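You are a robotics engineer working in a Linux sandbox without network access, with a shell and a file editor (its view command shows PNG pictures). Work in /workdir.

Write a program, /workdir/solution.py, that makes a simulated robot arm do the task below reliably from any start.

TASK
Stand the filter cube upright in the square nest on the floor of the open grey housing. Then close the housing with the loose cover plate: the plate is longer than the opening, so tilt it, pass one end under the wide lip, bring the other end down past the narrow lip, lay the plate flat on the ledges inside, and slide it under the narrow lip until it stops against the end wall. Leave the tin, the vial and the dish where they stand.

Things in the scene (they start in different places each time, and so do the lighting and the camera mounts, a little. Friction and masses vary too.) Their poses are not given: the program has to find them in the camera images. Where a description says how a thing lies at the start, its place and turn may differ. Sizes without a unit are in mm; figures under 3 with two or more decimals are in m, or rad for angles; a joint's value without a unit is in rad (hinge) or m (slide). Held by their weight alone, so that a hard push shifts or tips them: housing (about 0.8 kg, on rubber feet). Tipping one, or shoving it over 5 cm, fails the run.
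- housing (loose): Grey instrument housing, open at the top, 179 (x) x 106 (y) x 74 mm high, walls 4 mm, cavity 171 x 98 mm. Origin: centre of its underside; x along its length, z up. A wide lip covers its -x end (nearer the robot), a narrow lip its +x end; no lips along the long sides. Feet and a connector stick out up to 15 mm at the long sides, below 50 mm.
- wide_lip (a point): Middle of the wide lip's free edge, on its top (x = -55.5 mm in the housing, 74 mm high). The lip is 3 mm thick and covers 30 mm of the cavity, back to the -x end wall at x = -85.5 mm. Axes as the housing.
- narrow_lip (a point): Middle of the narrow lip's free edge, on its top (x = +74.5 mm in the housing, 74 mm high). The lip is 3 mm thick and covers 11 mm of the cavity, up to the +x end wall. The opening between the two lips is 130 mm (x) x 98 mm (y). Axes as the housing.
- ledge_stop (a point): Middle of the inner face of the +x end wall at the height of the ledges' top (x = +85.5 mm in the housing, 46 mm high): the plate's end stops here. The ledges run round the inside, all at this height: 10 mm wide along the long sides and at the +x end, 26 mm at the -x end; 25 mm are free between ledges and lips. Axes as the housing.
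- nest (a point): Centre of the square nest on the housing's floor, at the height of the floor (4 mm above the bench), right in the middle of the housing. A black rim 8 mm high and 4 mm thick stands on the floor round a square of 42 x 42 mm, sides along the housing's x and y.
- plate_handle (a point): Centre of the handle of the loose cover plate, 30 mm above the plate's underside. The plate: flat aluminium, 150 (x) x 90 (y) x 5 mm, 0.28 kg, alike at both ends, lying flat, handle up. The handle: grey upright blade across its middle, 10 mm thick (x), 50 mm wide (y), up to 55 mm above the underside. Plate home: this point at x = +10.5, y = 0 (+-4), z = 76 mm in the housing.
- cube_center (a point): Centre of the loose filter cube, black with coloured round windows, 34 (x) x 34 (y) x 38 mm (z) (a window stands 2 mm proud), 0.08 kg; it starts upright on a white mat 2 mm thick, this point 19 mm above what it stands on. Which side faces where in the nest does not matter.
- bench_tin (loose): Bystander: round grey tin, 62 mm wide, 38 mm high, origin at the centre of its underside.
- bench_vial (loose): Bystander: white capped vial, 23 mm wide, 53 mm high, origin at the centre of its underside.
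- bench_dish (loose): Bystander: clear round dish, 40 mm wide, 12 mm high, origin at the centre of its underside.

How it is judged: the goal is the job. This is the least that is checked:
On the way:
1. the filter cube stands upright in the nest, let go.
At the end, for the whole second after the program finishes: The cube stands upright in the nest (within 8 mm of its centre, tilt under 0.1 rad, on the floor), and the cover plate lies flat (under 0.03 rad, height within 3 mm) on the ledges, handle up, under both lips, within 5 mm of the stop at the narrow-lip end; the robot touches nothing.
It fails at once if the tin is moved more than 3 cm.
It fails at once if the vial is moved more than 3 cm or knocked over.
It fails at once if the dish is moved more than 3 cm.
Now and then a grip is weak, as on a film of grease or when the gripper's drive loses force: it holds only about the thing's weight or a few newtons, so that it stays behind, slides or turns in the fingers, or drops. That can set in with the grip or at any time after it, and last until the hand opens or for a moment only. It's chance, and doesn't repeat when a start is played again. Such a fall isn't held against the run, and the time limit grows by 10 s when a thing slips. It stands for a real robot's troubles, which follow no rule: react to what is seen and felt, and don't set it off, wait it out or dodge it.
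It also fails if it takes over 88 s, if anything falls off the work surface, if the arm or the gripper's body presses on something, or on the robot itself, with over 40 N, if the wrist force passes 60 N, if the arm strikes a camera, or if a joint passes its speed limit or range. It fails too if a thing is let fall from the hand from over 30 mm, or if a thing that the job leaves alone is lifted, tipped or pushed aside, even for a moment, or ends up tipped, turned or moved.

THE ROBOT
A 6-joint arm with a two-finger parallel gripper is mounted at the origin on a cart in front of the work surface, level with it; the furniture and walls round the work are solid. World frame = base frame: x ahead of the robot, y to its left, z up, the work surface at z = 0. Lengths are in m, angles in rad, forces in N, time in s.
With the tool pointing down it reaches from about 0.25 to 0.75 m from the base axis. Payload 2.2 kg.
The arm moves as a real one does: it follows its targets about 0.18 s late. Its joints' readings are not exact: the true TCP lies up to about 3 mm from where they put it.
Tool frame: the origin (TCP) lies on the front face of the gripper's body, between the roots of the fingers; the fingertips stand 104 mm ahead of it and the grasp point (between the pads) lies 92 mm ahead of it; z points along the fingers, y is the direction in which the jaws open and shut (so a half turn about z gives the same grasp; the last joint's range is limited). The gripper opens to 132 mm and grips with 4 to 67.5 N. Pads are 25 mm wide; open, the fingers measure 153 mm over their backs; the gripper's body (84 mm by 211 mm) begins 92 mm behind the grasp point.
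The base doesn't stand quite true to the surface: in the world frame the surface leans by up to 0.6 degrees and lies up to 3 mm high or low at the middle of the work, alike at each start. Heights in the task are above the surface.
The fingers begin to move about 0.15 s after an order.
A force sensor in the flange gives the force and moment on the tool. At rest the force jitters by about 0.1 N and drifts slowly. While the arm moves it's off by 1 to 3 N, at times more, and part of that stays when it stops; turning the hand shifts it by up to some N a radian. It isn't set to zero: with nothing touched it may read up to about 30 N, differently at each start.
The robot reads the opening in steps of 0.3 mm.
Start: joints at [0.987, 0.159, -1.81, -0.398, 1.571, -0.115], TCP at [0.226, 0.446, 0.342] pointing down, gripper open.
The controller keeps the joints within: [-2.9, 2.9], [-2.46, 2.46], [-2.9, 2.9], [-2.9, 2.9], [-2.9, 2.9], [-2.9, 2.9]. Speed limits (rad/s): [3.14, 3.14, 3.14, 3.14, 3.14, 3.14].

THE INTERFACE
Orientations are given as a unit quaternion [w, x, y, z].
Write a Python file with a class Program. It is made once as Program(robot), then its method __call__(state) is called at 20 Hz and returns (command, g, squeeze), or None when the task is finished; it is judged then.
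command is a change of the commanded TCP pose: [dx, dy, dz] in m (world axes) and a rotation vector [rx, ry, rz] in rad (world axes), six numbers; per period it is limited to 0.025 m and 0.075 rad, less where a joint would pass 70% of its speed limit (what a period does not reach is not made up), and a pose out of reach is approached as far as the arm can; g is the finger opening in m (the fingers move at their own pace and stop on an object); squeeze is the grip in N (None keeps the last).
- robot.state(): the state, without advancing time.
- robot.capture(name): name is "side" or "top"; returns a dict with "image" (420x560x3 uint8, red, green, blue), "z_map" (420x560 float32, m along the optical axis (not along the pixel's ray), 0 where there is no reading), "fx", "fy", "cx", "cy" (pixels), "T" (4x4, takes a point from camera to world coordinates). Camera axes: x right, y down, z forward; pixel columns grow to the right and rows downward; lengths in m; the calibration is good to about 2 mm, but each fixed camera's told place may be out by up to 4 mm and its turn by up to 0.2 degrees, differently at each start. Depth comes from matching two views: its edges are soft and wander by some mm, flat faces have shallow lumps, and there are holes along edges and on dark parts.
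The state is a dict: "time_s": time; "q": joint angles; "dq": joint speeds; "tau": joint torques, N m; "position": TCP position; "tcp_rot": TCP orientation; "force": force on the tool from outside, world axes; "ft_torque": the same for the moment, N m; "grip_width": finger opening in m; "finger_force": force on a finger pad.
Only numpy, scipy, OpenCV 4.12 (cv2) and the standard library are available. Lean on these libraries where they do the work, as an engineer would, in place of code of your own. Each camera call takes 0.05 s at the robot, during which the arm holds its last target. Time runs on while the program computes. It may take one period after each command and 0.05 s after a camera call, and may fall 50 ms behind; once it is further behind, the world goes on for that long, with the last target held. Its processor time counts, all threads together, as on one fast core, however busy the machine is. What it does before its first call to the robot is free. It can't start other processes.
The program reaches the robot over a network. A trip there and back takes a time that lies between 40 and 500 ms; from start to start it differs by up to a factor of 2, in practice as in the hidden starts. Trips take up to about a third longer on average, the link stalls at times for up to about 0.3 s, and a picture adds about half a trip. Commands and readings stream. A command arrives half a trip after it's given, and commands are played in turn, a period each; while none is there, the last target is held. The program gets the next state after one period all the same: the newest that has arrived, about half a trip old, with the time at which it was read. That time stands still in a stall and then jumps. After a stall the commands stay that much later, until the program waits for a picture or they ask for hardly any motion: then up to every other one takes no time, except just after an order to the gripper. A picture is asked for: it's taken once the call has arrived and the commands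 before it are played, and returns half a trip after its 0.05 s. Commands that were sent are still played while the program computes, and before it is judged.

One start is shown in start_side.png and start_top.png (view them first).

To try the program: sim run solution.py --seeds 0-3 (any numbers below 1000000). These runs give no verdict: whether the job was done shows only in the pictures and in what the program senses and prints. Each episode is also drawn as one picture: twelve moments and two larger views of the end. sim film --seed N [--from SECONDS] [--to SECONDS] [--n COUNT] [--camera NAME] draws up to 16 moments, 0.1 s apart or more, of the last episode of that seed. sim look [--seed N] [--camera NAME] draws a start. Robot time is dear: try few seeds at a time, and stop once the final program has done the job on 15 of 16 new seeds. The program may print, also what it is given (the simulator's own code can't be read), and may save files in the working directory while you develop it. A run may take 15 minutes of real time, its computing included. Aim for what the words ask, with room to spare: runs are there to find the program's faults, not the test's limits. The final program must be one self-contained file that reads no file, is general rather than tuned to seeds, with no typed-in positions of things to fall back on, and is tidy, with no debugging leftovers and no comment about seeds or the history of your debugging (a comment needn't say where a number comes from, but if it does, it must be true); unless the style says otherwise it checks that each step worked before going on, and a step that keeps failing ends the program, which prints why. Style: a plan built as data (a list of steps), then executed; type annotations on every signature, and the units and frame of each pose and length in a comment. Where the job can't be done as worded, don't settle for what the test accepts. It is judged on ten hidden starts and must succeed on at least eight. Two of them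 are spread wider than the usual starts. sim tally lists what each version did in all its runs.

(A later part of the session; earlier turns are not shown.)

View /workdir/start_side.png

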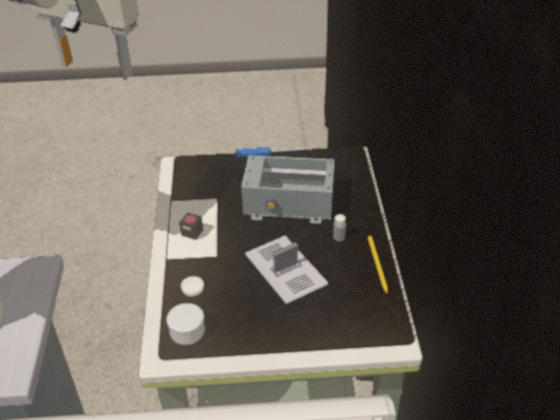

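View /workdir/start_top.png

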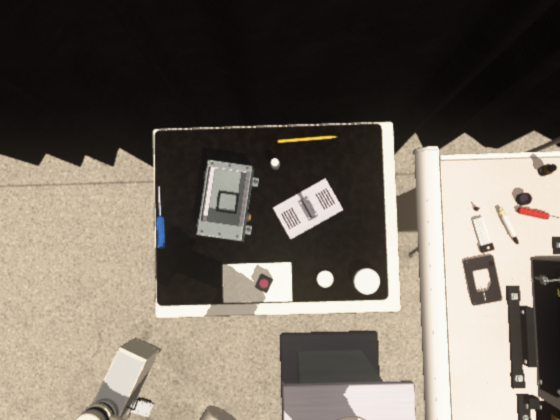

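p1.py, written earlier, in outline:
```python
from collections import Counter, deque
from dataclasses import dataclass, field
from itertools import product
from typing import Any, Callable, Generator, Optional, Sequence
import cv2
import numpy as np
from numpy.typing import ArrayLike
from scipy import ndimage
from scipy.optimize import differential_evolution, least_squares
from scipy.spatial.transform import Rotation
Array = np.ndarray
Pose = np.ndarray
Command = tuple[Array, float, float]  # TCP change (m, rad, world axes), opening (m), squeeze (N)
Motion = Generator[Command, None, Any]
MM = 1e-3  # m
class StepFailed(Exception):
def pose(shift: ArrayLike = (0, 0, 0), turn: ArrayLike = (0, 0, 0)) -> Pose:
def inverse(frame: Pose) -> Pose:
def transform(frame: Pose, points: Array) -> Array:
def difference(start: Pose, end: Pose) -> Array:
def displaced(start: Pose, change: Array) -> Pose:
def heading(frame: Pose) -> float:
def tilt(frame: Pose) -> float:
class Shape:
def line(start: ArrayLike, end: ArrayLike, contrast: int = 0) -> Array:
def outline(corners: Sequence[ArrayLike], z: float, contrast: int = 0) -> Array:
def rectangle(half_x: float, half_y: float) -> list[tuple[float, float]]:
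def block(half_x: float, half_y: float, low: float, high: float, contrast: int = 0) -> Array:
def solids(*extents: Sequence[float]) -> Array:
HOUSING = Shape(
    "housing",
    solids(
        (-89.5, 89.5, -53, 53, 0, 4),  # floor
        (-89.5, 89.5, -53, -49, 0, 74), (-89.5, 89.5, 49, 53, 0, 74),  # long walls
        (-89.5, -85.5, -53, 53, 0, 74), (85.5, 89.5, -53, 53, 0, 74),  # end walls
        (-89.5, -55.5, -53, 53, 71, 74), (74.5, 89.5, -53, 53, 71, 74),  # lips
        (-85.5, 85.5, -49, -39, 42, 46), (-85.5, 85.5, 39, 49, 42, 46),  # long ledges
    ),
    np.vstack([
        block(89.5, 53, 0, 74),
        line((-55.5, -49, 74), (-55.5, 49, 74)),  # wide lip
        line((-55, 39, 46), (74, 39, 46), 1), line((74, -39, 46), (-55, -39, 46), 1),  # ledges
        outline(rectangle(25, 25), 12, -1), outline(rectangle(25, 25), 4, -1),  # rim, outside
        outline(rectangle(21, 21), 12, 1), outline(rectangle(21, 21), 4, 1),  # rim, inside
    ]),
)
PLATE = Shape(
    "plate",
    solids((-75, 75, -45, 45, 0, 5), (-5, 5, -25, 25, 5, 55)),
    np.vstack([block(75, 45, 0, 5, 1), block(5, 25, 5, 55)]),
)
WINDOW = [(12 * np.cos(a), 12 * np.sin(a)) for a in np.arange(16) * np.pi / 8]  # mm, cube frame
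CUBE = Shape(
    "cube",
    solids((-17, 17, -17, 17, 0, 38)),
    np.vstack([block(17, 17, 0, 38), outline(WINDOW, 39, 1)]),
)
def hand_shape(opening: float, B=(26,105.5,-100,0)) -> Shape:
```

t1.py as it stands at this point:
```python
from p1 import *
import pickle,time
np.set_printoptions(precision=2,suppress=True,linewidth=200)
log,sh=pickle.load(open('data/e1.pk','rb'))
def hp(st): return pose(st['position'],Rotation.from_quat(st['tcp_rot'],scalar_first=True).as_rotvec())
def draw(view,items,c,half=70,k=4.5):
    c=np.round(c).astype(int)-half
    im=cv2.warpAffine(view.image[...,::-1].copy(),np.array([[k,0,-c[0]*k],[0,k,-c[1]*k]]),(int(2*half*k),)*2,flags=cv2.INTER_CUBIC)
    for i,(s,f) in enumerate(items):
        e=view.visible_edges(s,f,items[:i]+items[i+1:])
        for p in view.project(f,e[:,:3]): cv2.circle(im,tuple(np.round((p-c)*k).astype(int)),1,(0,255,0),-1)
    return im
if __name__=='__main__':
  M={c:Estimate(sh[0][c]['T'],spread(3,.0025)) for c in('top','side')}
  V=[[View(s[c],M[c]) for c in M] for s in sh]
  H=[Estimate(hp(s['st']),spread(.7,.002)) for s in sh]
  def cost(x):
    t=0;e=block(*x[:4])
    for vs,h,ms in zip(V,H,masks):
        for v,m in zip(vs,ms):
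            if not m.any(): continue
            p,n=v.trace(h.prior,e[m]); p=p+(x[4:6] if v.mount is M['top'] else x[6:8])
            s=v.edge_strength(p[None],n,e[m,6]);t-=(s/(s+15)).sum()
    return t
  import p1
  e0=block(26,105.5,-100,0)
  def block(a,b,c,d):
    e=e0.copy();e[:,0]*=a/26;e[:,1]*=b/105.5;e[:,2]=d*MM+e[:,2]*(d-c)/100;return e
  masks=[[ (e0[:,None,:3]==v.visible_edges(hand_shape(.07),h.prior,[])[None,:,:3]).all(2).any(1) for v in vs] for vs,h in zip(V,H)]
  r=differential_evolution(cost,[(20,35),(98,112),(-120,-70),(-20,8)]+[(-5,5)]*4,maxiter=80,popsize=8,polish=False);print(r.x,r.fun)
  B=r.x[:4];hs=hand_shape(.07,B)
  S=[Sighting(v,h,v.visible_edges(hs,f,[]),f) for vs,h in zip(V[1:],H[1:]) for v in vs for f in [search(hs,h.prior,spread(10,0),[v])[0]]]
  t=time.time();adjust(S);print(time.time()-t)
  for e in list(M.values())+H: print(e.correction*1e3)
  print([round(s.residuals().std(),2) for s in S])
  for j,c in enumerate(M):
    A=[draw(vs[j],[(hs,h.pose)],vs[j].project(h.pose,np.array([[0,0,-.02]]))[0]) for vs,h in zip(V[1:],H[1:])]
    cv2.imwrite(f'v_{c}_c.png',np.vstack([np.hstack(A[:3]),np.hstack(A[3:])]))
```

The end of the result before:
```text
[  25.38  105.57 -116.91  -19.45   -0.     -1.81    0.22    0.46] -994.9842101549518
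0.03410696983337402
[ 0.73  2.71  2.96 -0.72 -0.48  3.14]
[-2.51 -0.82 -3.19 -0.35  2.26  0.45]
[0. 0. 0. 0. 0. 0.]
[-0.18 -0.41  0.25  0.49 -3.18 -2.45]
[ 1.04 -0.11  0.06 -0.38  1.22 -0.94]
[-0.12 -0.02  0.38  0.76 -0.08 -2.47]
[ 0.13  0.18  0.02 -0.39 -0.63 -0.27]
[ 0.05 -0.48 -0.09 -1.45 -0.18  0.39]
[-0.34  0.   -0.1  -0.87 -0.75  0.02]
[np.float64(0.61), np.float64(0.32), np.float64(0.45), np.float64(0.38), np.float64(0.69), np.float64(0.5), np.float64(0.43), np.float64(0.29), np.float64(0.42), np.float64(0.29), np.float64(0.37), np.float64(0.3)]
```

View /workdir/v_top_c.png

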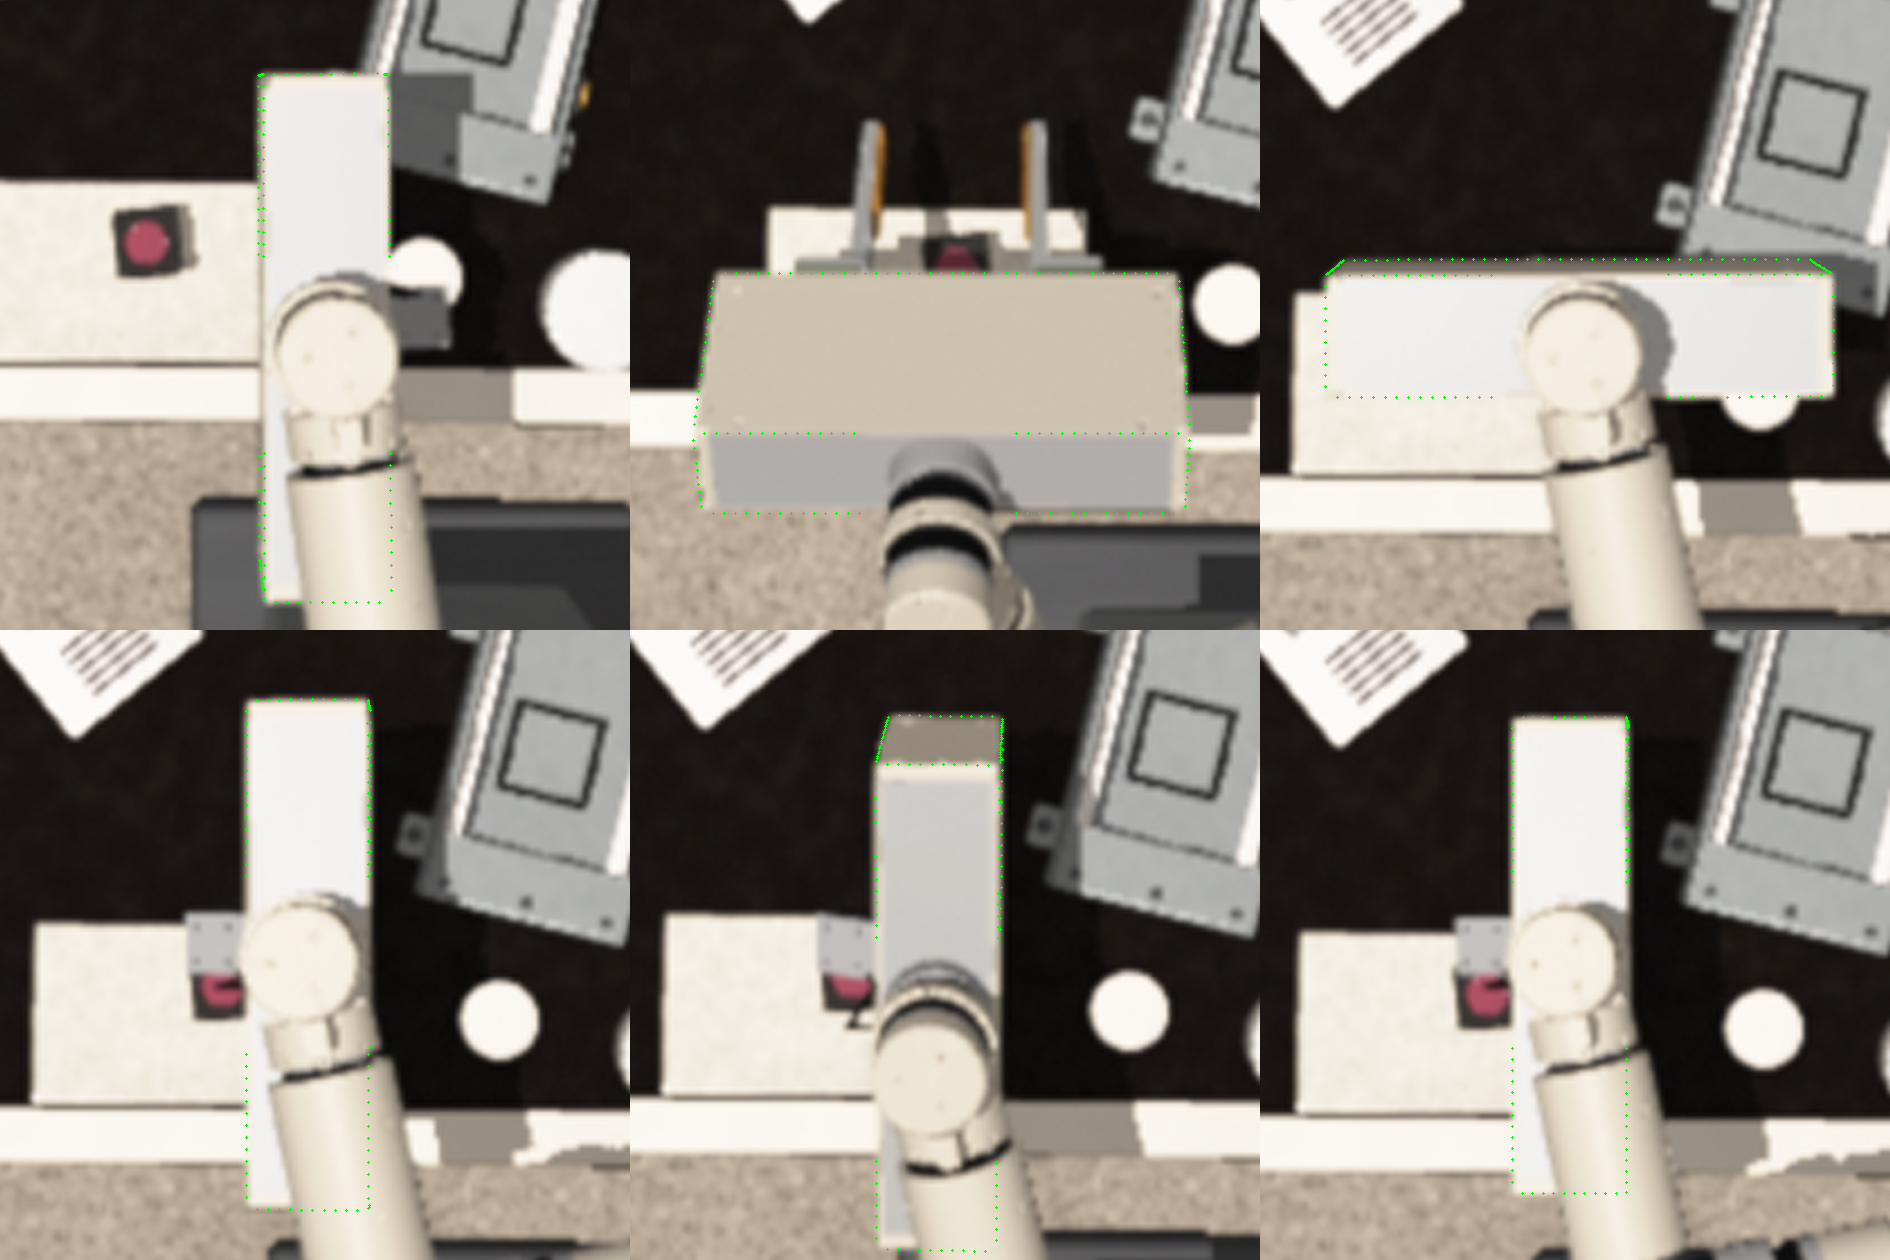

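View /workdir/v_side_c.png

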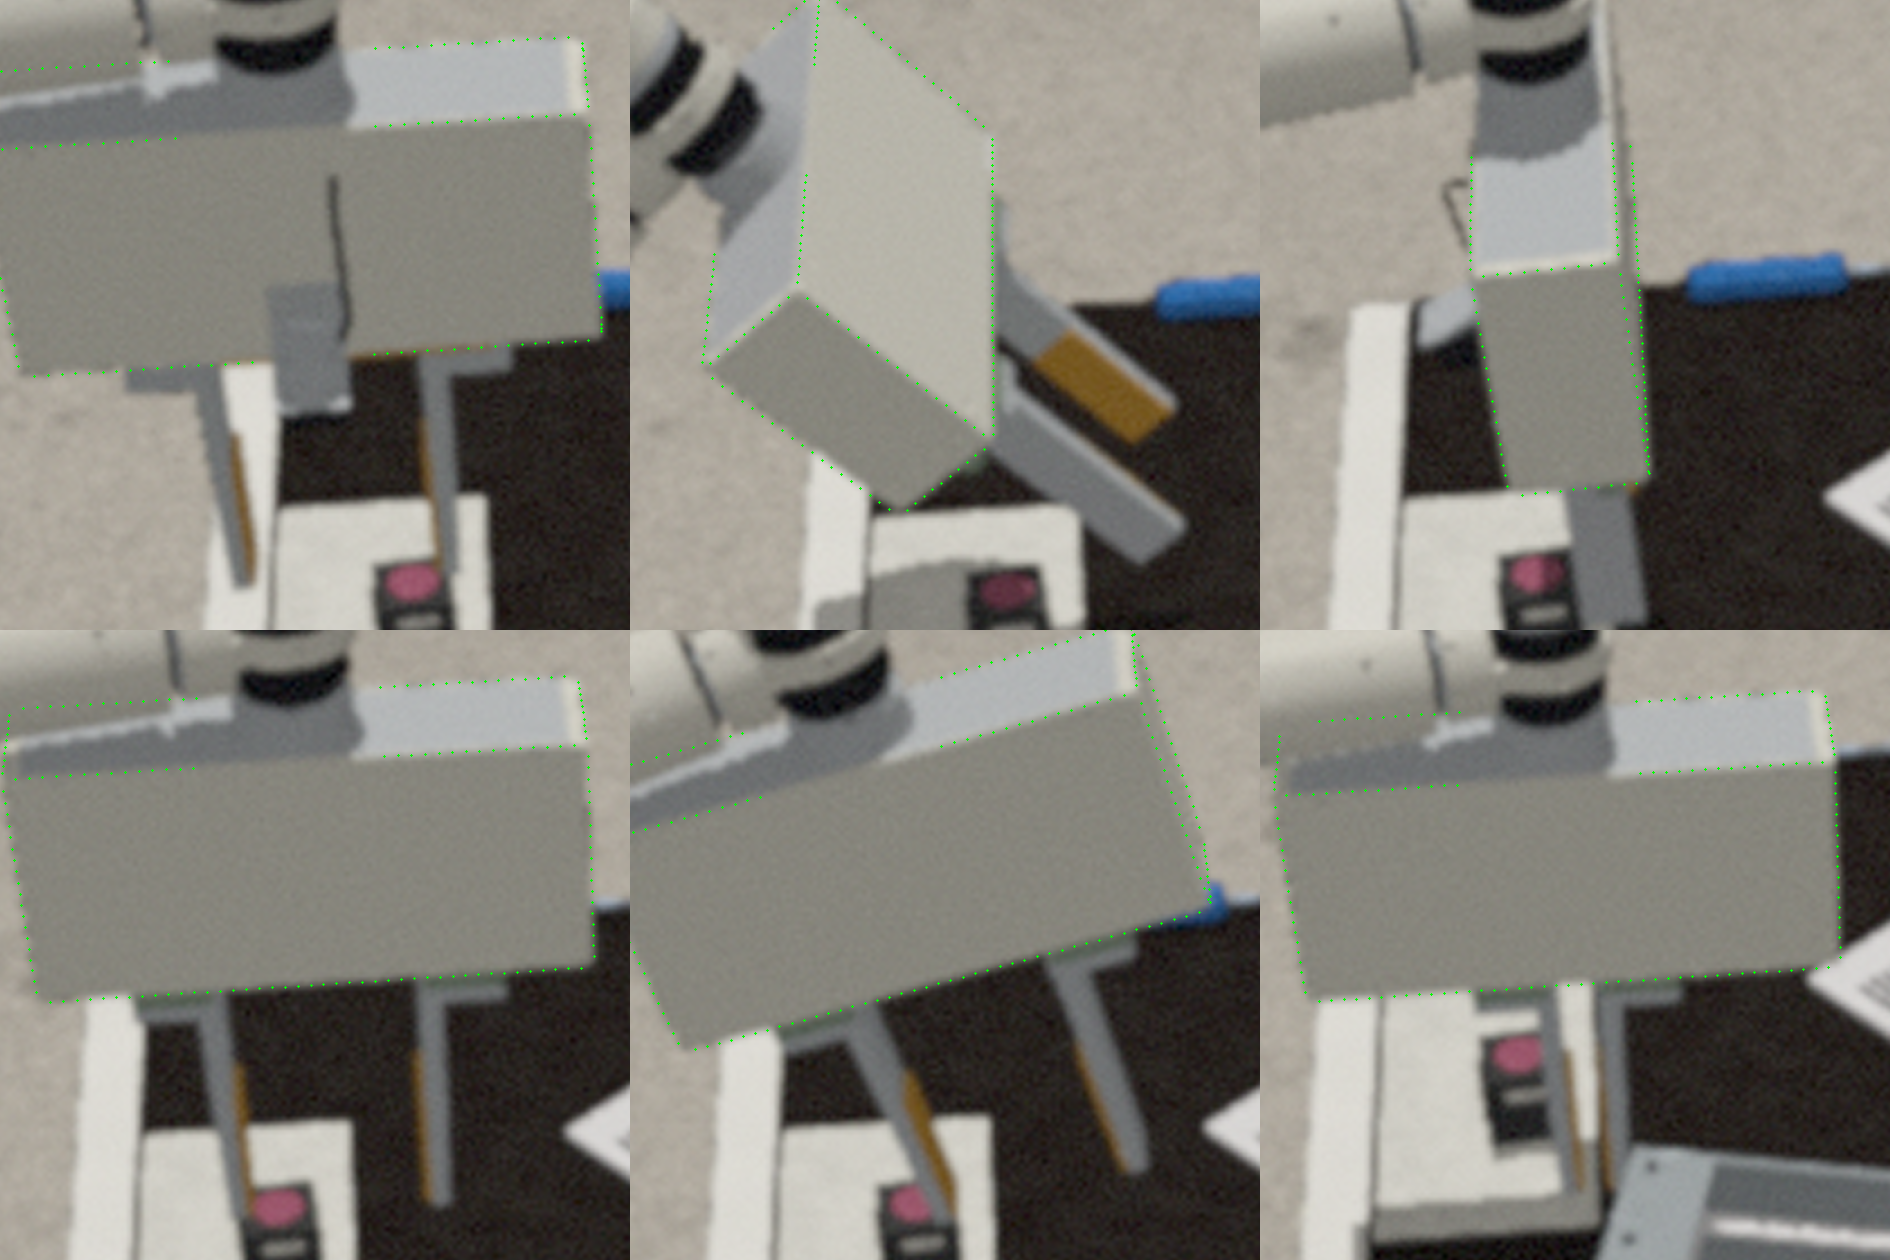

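```bash
cd /workdir; cat > p2.py <<'E'


# ---------------------------------------------------------------- finding parts roughly


class Plan:
    """The work surface seen from straight above, as maps over a grid in world x and y."""

    CELL = 4 * MM
    CORNER = np.array([0.15, -0.6])  # m, world; the grid covers what the arm reaches ahead of it
    SIZE = (190, 300)  # cells

    def __init__(self, top: View) -> None:
        self.top = top
        self.xy = np.dstack(np.indices(self.SIZE)) * self.CELL + self.CORNER  # m, world
        points = top.cloud()[top.depth > 0]
        cells = np.rint((points[:, :2] - self.CORNER) / self.CELL).astype(int)
        inside = ((cells >= 0) & (cells < self.SIZE)).all(axis=1)
        height = np.full(self.SIZE, np.nan, np.float32)
        height[tuple(cells[inside].T)] = points[inside, 2]
        height = height[tuple(ndimage.distance_transform_edt(
            np.isnan(height), return_distances=False, return_indices=True))]
        level = largest_blob(np.abs(height) < 20 * MM)
        self.bench = cv2.fillConvexPoly(
            np.zeros(self.SIZE, np.uint8), cv2.convexHull(np.argwhere(level)[:, ::-1]), 1) > 0
        self.height = np.maximum(height - np.median(height[level]), 0) * self.bench  # m
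        self.bright = self.bench & (self.colour(5 * MM).min(axis=2) > 100)

    def colour(self, z: float) -> Array:
        """Colour of each cell, true for things at world height z (m)."""
        points = np.dstack([self.xy, np.full(self.SIZE, z)])
        return sample(self.top.image, self.top.project(np.eye(4), points)).astype(np.float32)

    def covered(self, frame: Pose, half_x: float, half_y: float) -> Array:
        """The cells within a rectangle (m) about a frame's origin."""
        return (np.abs((self.xy - frame[:2, 3]) @ frame[:2, :2]) < (half_x, half_y)).all(axis=2)

    def match(self, layers: Array, pattern: Callable[[Array, Array], Array], yaws: Array) -> Pose:
        """Pose on the bench at which a pattern over body x and y (mm) best matches the layers."""
        half = 28  # cells
        x, y = np.mgrid[-half:half + 1, -half:half + 1] * self.CELL / MM
        scores = np.array([
            cv2.matchTemplate(
                np.float32(layers), np.float32(pattern(c * x + s * y, c * y - s * x)), cv2.TM_CCORR)
            for c, s in zip(np.cos(yaws), np.sin(yaws))
        ])
        turn, row, column = np.unravel_index(scores.argmax(), scores.shape)
        return pose((*self.xy[row + half, column + half], 0), (0, 0, yaws[turn]))

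    def housing(self) -> Pose:
        """A tall frame round a low middle, the wide lip towards the robot."""
        def pattern(x: Array, y: Array) -> Array:
            frame = within(x, y, 89.5, 53) - within(x - 9.5, y, 65, 39)
            return 2 * frame - within(x, y, 105, 70)

        layer = np.minimum(self.height, 60 * MM)
        return self.match(layer, pattern, np.radians(np.arange(-120, 121, 4)))

    def plate(self, housing: Pose) -> Pose:
        """A bright rectangle on the bench with a tall blade across its middle."""
        def pattern(x: Array, y: Array) -> Array:
            face = 2 * within(x, y, 75, 45) - within(x, y, 90, 60)
            blade = 16 * within(x, y, 8, 25) - 2 * within(x, y, 75, 45)
            return np.dstack([face, blade])

        free = ~self.covered(housing, 98 * MM, 62 * MM)
        layers = np.dstack([self.bright & free, (self.height > 20 * MM) & free])
        return self.match(layers, pattern, np.radians(np.arange(-90, 90, 4)))

    def window(self) -> Optional[Array]:
        """World x and y (m) of the cube's pink top window, if it faces up."""
        red, green, blue = cv2.split(self.colour(41 * MM))
        pink = self.bench & (red > 1.5 * green + 12) & (blue > green)
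        blob = largest_blob(pink)
        return self.xy[blob].mean(axis=0) if blob.sum() >= 15 else None


def within(x: Array, y: Array, half_x: float, half_y: float) -> Array:
    """1 inside a centred rectangle and 0 outside, with a soft border (all in mm)."""
    return np.clip(np.minimum(half_x - np.abs(x), half_y - np.abs(y)) / 4 + 0.5, 0, 1)


def largest_blob(mask: Array) -> Array:
    labels, _ = ndimage.label(mask)
    return labels == 1 + np.bincount(labels.ravel(), minlength=2)[1:].argmax()
E
cat p1.py p2.py > p12.py; sed -i 's/from p1 import/from p12 import/' t1.py
cat > t2.py <<'E'
from t1 import *
import p12
def survey(top,side):
    M=[Estimate(c['T'],spread(3,.0025)) for c in(top,side)]
    V=[View(top,M[0]),View(side,M[1])]
    t=time.process_time()
    P=Plan(V[0]);h=P.housing();p=P.plate(h);c=pose((*P.window(),.002))
    t1=time.process_time()
    B={};S=[];Q=[]
    for s,g,r in((HOUSING,h,spread((10,10,0),(0,0,.1))),(PLATE,p,spread((10,10,0),(0,0,.1))),(CUBE,c,spread((4,4,0),(0,0,.8)))):
        f,q=search(s,g,r,V[:1]);B[s]=Estimate(f,spread((8,8,3),(.006,.006,.1)));Q+=[q,difference(g,f)[[0,1,5]]*1e3]
        S.append(Sighting(V[0],B[s],V[0].visible_edges(s,f,[]),f))
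    for s in B:
        o=[(HOUSING,B[HOUSING].pose)]
        f,q=search(s,B[s].pose,spread(14 if s is HOUSING else 2,0),V[1:],o);Q.append(q)
        S.append(Sighting(V[1],B[s],V[1].visible_edges(s,f,o),f));adjust(S)
    print(round(t1-t,2),round(time.process_time()-t1,2),*[np.round(q,2) for q in Q],np.array([s.residuals().std() for s in S]))
    return M,V,B,S
A=[]
for k in range(6):
    d=pickle.load(open(f'data/s{k}.pk','rb'))
    for j in range(2):
        M,V,B,S=survey(d['top'][j],d['side'][j])
        print('   ',*[difference(np.eye(4),b.pose)*1e3 for b in B.values()])
    if k<4: A.append(np.hstack([draw(v,[(s,b.pose) for s,b in B.items()],v.project(b.pose,np.array([[0,0,.025]]))[0],*( (16,10) if s is CUBE else (64,2.5))) for v in V for s,b in B.items()]))
cv2.imwrite('v_top_c.png',np.vstack(A))
M,V,B,S=survey(sh[0]['top'],sh[0]['side'])
V=[[View(s[c],m) for c,m in zip(('top','side'),M)] for s in sh]
H=[Estimate(hp(s['st']),spread(.7,.002)) for s in sh]
hs=hand_shape(.07,(25.4,105.5,-117,-19.5))
S+=[Sighting(v,h,v.visible_edges(hs,f,[]),f) for vs,h in zip(V[1:],H[1:]) for v in vs for f in [search(hs,h.prior,spread(10,0),vs)[0]]]
adjust(S)
for e in M+H: print(e.correction*1e3)
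print(*[difference(np.eye(4),b.pose)*1e3 for b in B.values()])
fe=np.vstack([block(12.5,5,0,104)+np.r_[0,y*.04,0,0,0,0,0] for y in(1,-1)])
hs=Shape('',hs.boxes[1:3]*.999,fe)
A=[draw(V[i][j],[(hs,H[i].pose)],V[i][j].project(H[i].pose,np.array([[0,0,.06]]))[0],40,8) for i,j in((2,0),(1,1),(2,1),(3,1),(4,1),(5,1))]
cv2.imwrite(f'v_side_c.png',np.vstack([np.hstack(A[:3]),np.hstack(A[3:])]))
E
OMP_NUM_THREADS=1 python3 t2.py
```

View /workdir/v_top_c.png

View /workdir/v_side_c.png

```text
0.22 0.13 0.73 [ -5.03   1.01 -32.13] 0.82 [ -2.85  -2.71 -47.94] 0.75 [-0.53 -1.24  4.81] 0.57 0.13 0.68 [0.52 0.33 0.69 0.48 0.87 0.58]
    [ 544.5    25.     -0.77  -14.74   -1.01 -243.87] [636.85 292.86  11.76   4.42   2.69 685.55] [422.48 199.04   0.75   0.52   1.85  54.56]
0.2 0.12 0.74 [-5.18  0.88 31.01] 0.82 [ -2.85  -2.71 -47.94] 0.75 [-0.36 -1.54 12.65] 0.57 0.12 0.66 [0.5  0.33 0.86 0.48 1.06 0.63]
    [ 544.34   23.57    0.51   -8.43   -0.4  -246.08] [636.87 291.14  12.73   2.95   2.08 685.55] [422.28 196.92   0.67  -0.6    1.82  30.5 ]
Traceback (most recent call last):
  File "/workdir/t2.py", line 25, in <module>
    if k<4: A.append(np.hstack([draw(v,[(s,b.pose) for s,b in B.items()],v.project(b.pose,np.array([[0,0,.025]]))[0],*( (16,10) if s is CUBE else (64,2.5))) for v in V for s,b in B.items()]))
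                                ~~~~^^^^^^^^^^^^^^^^^^^^^^^^^^^^^^^^^^^^^^^^^^^^^^^^^^^^^^^^^^^^^^^^^^^^^^^^^^^^^^^^^^^^^^^^^^^^^^^^^^^^^^^^^^^^^^^^^^^^^^^^
  File "/workdir/t1.py", line 8, in draw
    im=cv2.warpAffine(view.image[...,::-1].copy(),np.array([[k,0,-c[0]*k],[0,k,-c[1]*k]]),(int(2*half*k),)*2,flags=cv2.INTER_CUBIC)
cv2.error: OpenCV(4.12.0) /io/opencv/modules/imgproc/src/imgwarp.cpp:2729: error: (-215:Assertion failed) (M0.type() == CV_32F || M0.type() == CV_64F) && M0.rows == 2 && M0.cols == 3 in function 'warpAffine'
```

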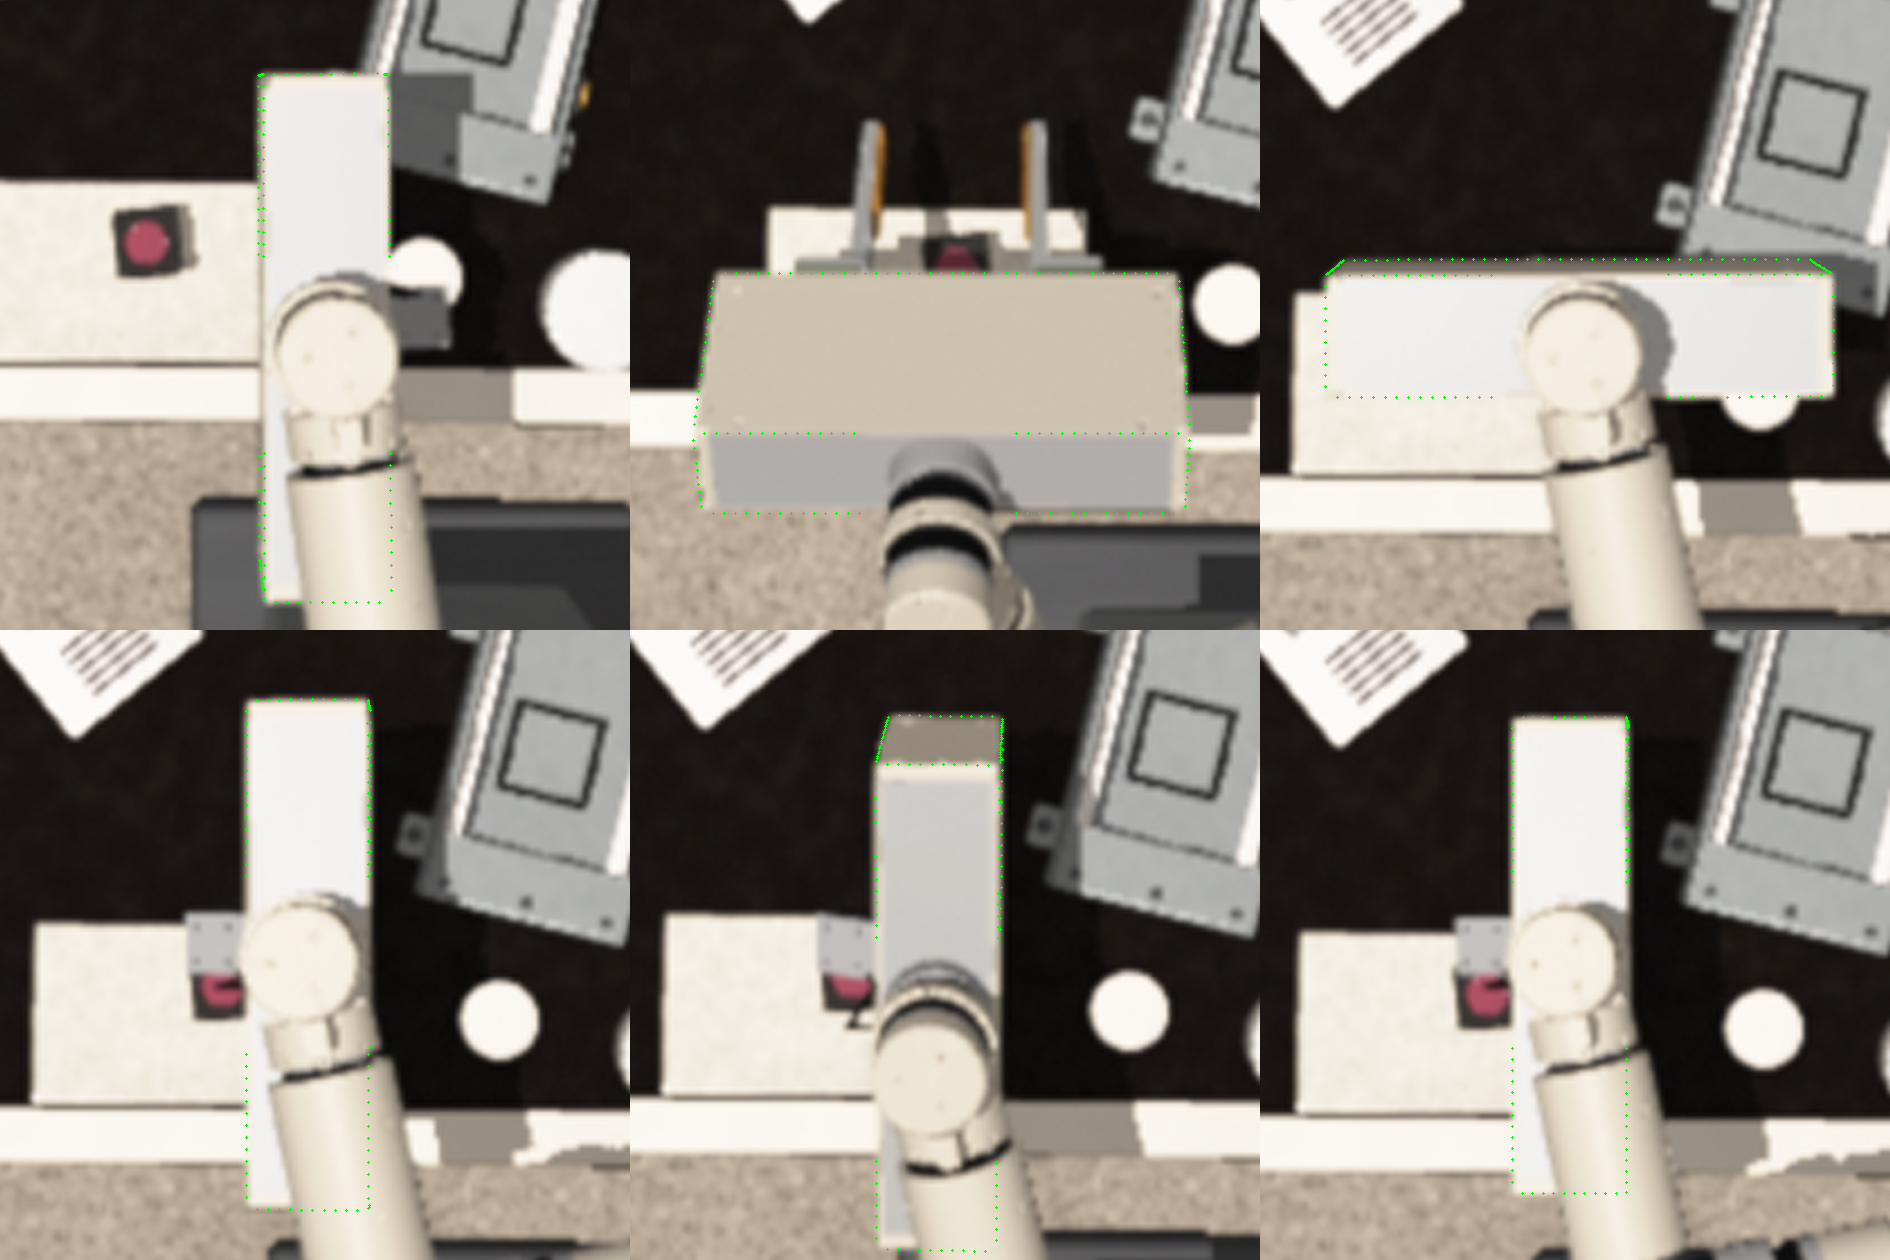

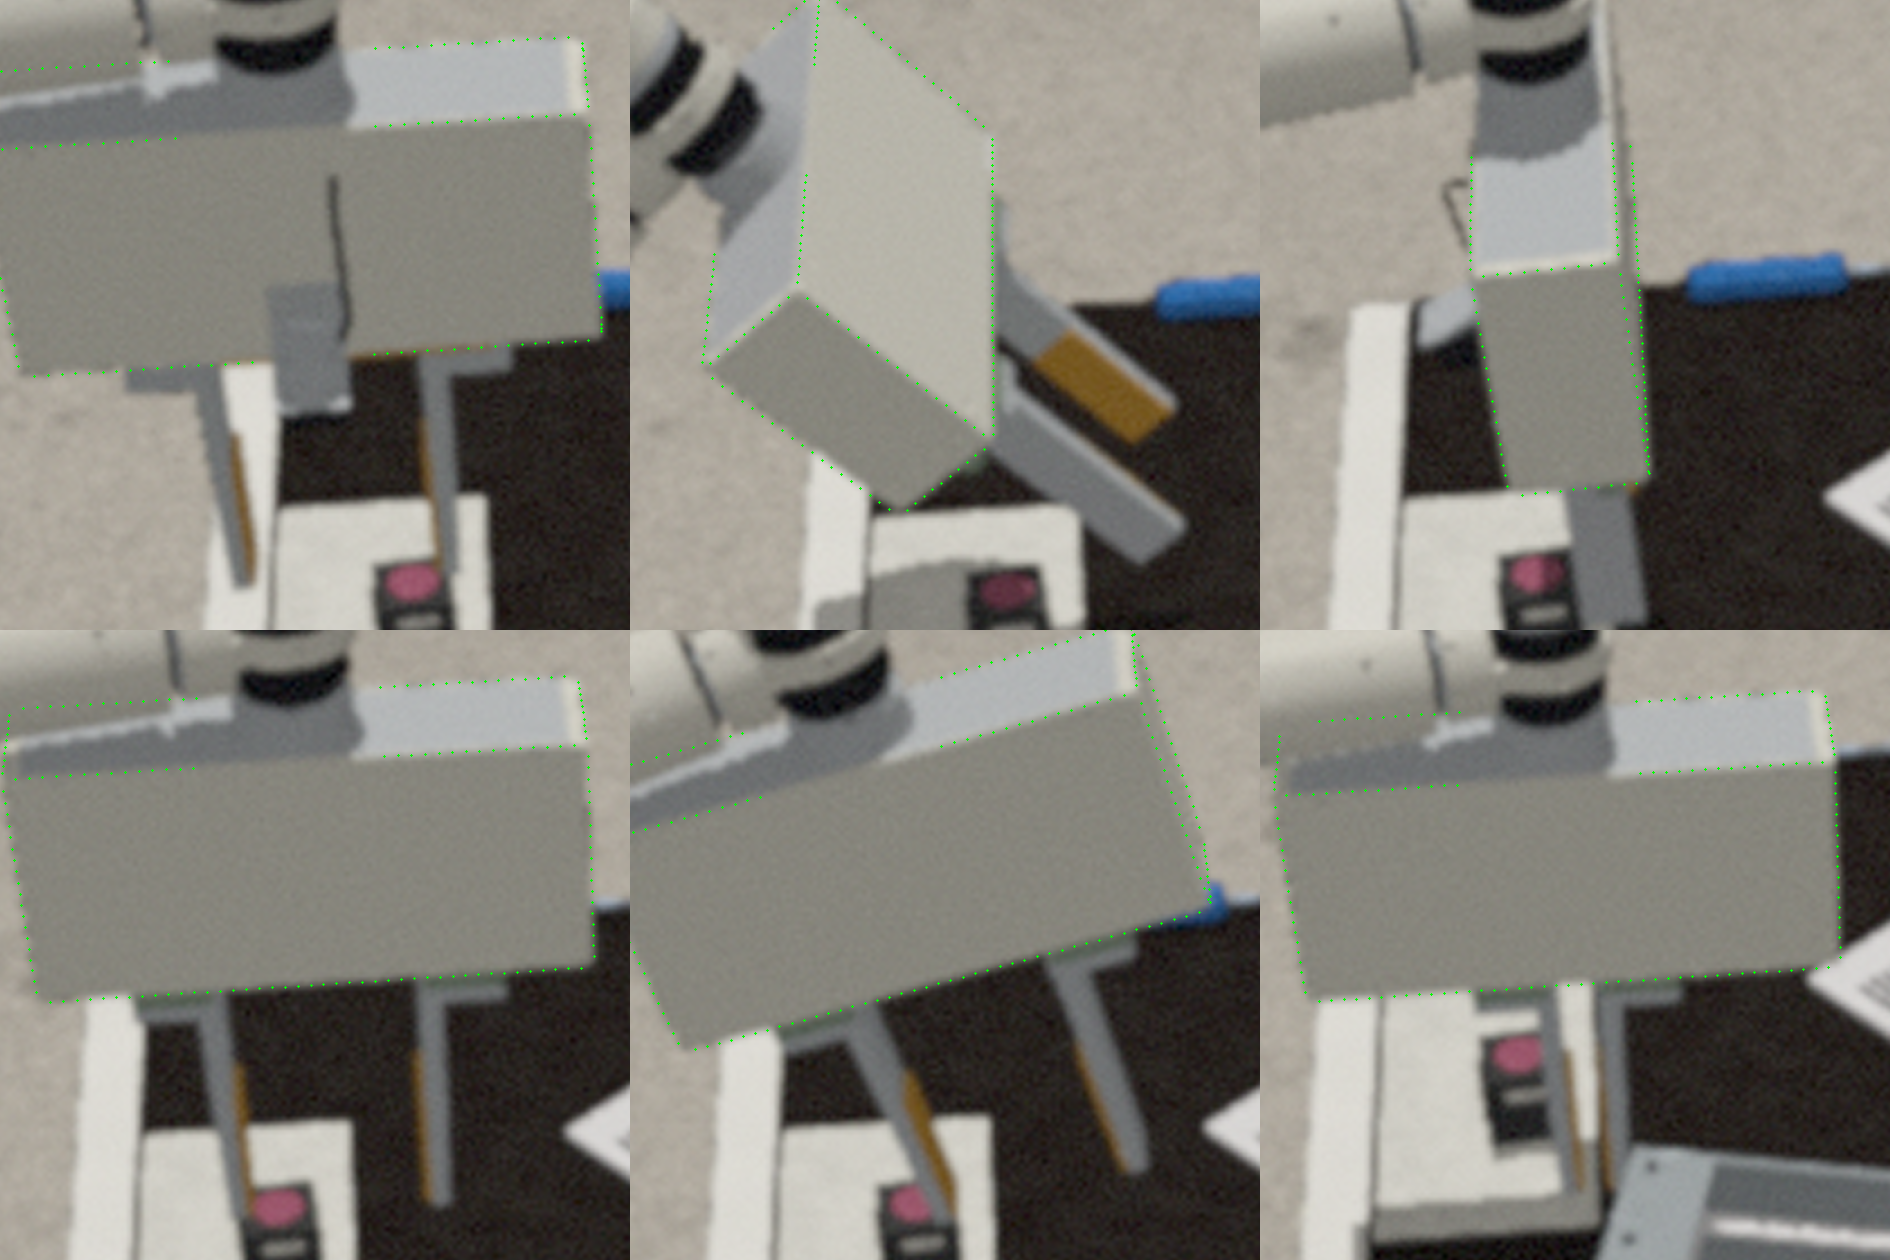

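```bash
cd /workdir; sed -i 's/(16,10)/(16,10.)/; s/,40,8)/,40,8.)/; s/14 if s is HOUSING else 2/14/' t2.py; OMP_NUM_THREADS=1 python3 t2.py
```

View /workdir/v_top_c.png

```text
0.19 0.12 0.73 [ -5.03   1.01 -32.13] 0.82 [ -2.85  -2.71 -47.94] 0.75 [-0.53 -1.24  4.81] 0.57 0.68 0.68 [0.54 0.35 0.71 0.48 0.84 0.58]
    [ 544.2    23.89    0.76  -15.8    -0.29 -244.22] [637.39 291.98   1.41  19.13  -0.44 685.04] [422.38 197.47   2.19   0.56   2.44  56.1 ]
0.19 0.13 0.74 [-5.18  0.88 31.01] 0.82 [ -2.85  -2.71 -47.94] 0.75 [-0.36 -1.54 12.65] 0.57 0.68 0.66 [0.52 0.35 0.85 0.48 0.84 0.61]
    [ 544.8    23.5     1.63   -8.73    0.55 -245.68] [637.72 291.26   0.92  17.39   1.32 685.19] [423.05 196.     2.72  -0.87   2.13  29.54]
0.19 0.12 0.69 [ -6.01  -2.84 -57.44] 0.76 [ -1.22   1.73 -26.28] 0.77 [ -0.43   0.04 267.68] 0.54 0.66 0.68 [0.4  0.79 0.71 0.51 0.72 0.79]
    [549.66 324.76  -0.82  -6.76   3.56 224.73] [ 580.58   73.17    1.56    5.62    6.17 -273.22] [413.3  181.31   2.3    0.74  -1.28 209.82]
0.19 0.12 0.69 [-5.96 -2.97 16.24] 0.76 [-1.2   1.6  51.31] 0.77 [ -0.43   0.04 267.68] 0.54 0.66 0.68 [0.42 0.77 0.71 0.51 0.72 0.78]
    [549.67 324.62  -0.97  -8.69   3.95 224.65] [ 580.6    73.07    1.77    5.93    6.56 -272.27] [413.25 181.29   2.56   0.71  -1.4  203.52]
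0.18 0.11 0.7 [-4.27  2.34 77.93] 0.79 [ -1.13   1.7  -26.47] 0.78 [ -0.61  -1.47 697.93] 0.55 0.69 0.57 [0.45 0.63 0.51 0.59 0.53 1.06]
    [ 589.22  100.36    1.18  -12.42   -4.64 -199.43] [595.11 283.46   1.88   8.35  -5.18 -54.12] [398.34 216.71   2.49   4.23   0.54 689.16]
0.19 0.11 0.7 [-4.35  2.45  6.21] 0.79 [ -0.89  -2.71 -22.  ] 0.78 [ -0.61  -1.47 697.93] 0.54 0.68 0.57 [0.44 0.57 0.52 0.61 0.56 1.08]
    [ 589.36  100.32    1.23  -12.43   -4.76 -199.37] [595.28 283.39   2.01   9.14  -2.63 -54.82] [398.53 216.67   2.55   4.3    0.85 685.14]
0.18 0.11 0.72 [ -3.69  -3.59 -28.77] 0.81 [-5.93  2.54 13.12] 0.8 [ 0.69 -0.99 22.07] 0.57 0.7 0.67 [0.66 0.41 0.73 0.5  0.65 0.69]
    [578.84 285.92  -0.79  -6.73  -1.05  40.62] [615.19  80.39   2.93   1.77   1.67 -90.88] [391.01 207.43   3.03  -0.19   2.02  87.03]
0.18 0.12 0.72 [ -0.07  -3.77 -31.26] 0.8 [-5.76  2.4  21.49] 0.8 [ 0.78 -0.86 34.62] 0.57 0.7 0.67 [0.64 0.39 0.73 0.48 0.65 0.63]
    [578.96 286.14  -1.02  -9.15   0.7   38.76] [615.16  80.57   2.96   2.29   1.56 -90.21] [390.81 207.91   2.75  -0.04   1.89  86.9 ]
0.18 0.12 0.75 [-2.24 -0.48 -2.84] 0.8 [-2.71 -5.12 36.43] 0.8 [   0.19   -0.35 -608.33] 0.57 0.66 0.58 [0.41 0.6  0.57 0.52 0.68 0.81]
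    [ 577.28   81.66   -0.84   -2.52    3.13 -203.61] [  548.8    281.22     1.25    22.35   -16.84 -1184.51] [ 392.74  217.91    1.59    4.36    7.16 -616.17]
0.18 0.11 0.75 [-2.63  3.37  0.02] 0.8 [-2.37 -1.06 31.57] 0.8 [  -0.06   -0.32 -618.69] 0.57 0.66 0.57 [0.4  0.59 0.56 0.42 0.69 0.86]
    [ 577.18   81.78   -1.03   -3.65    4.34 -203.76] [  548.67   281.33     1.63    21.29   -17.31 -1184.67] [ 392.58  218.15    1.46    4.37    6.32 -613.36]
0.19 0.12 0.72 [ -6.11  -2.83 -33.41] 0.78 [-0.45  1.31 20.1 ] 0.77 [  1.37   0.86 -86.04] 0.58 0.71 0.67 [0.54 0.65 0.69 0.64 0.75 0.84]
    [ 567.62  298.54   -0.08   -6.48   -1.16 -104.72] [592.73 127.48   2.57   4.39  -2.96 205.32] [417.78 228.87   2.63   2.41   9.04 -38.6 ]
0.18 0.12 0.71 [-6.15 -2.52 36.59] 0.79 [-0.35 -2.87 25.25] 0.77 [  1.37   0.86 -86.04] 0.58 0.71 0.67 [0.57 0.65 0.68 0.67 0.73 0.86]
    [ 567.59  298.57   -0.14   -6.29   -0.63 -105.09] [592.77 127.44   2.58   4.72  -2.7  204.33] [417.73 228.92   2.37   2.72   9.26 -39.6 ]
0.18 0.12 0.74 [-4.96  1.29 37.83] 0.82 [ -2.85  -2.71 -47.94] 0.75 [-0.36 -1.54 12.65] 0.57 0.68 0.66 [0.54 0.35 0.85 0.5  0.87 0.57]
[ 0.56  3.36  4.95 -0.32 -0.36  2.5 ]
[-5.25 -1.2  -0.14 -0.38  4.27  1.09]
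[0. 0. 0. 0. 0. 0.]
[-0.13 -0.38  0.3   0.66 -3.2  -3.29]
[ 1.21  0.04  0.11 -0.51  0.86 -0.93]
[ 0.    0.14  0.28  0.46  0.8  -3.51]
[ 0.02  0.23  0.03 -0.65 -0.82 -0.37]
[ 0.02 -0.49 -0.1  -1.65 -0.51  0.19]
[-0.37  0.03 -0.27 -0.98 -0.9   0.08]
[ 541.19   25.01   -0.23   -7.14    0.55 -246.35] [635.21 292.83  -0.36  20.43  -1.11 681.76] [419.62 198.3    0.96  -1.25   1.76  24.43]
```

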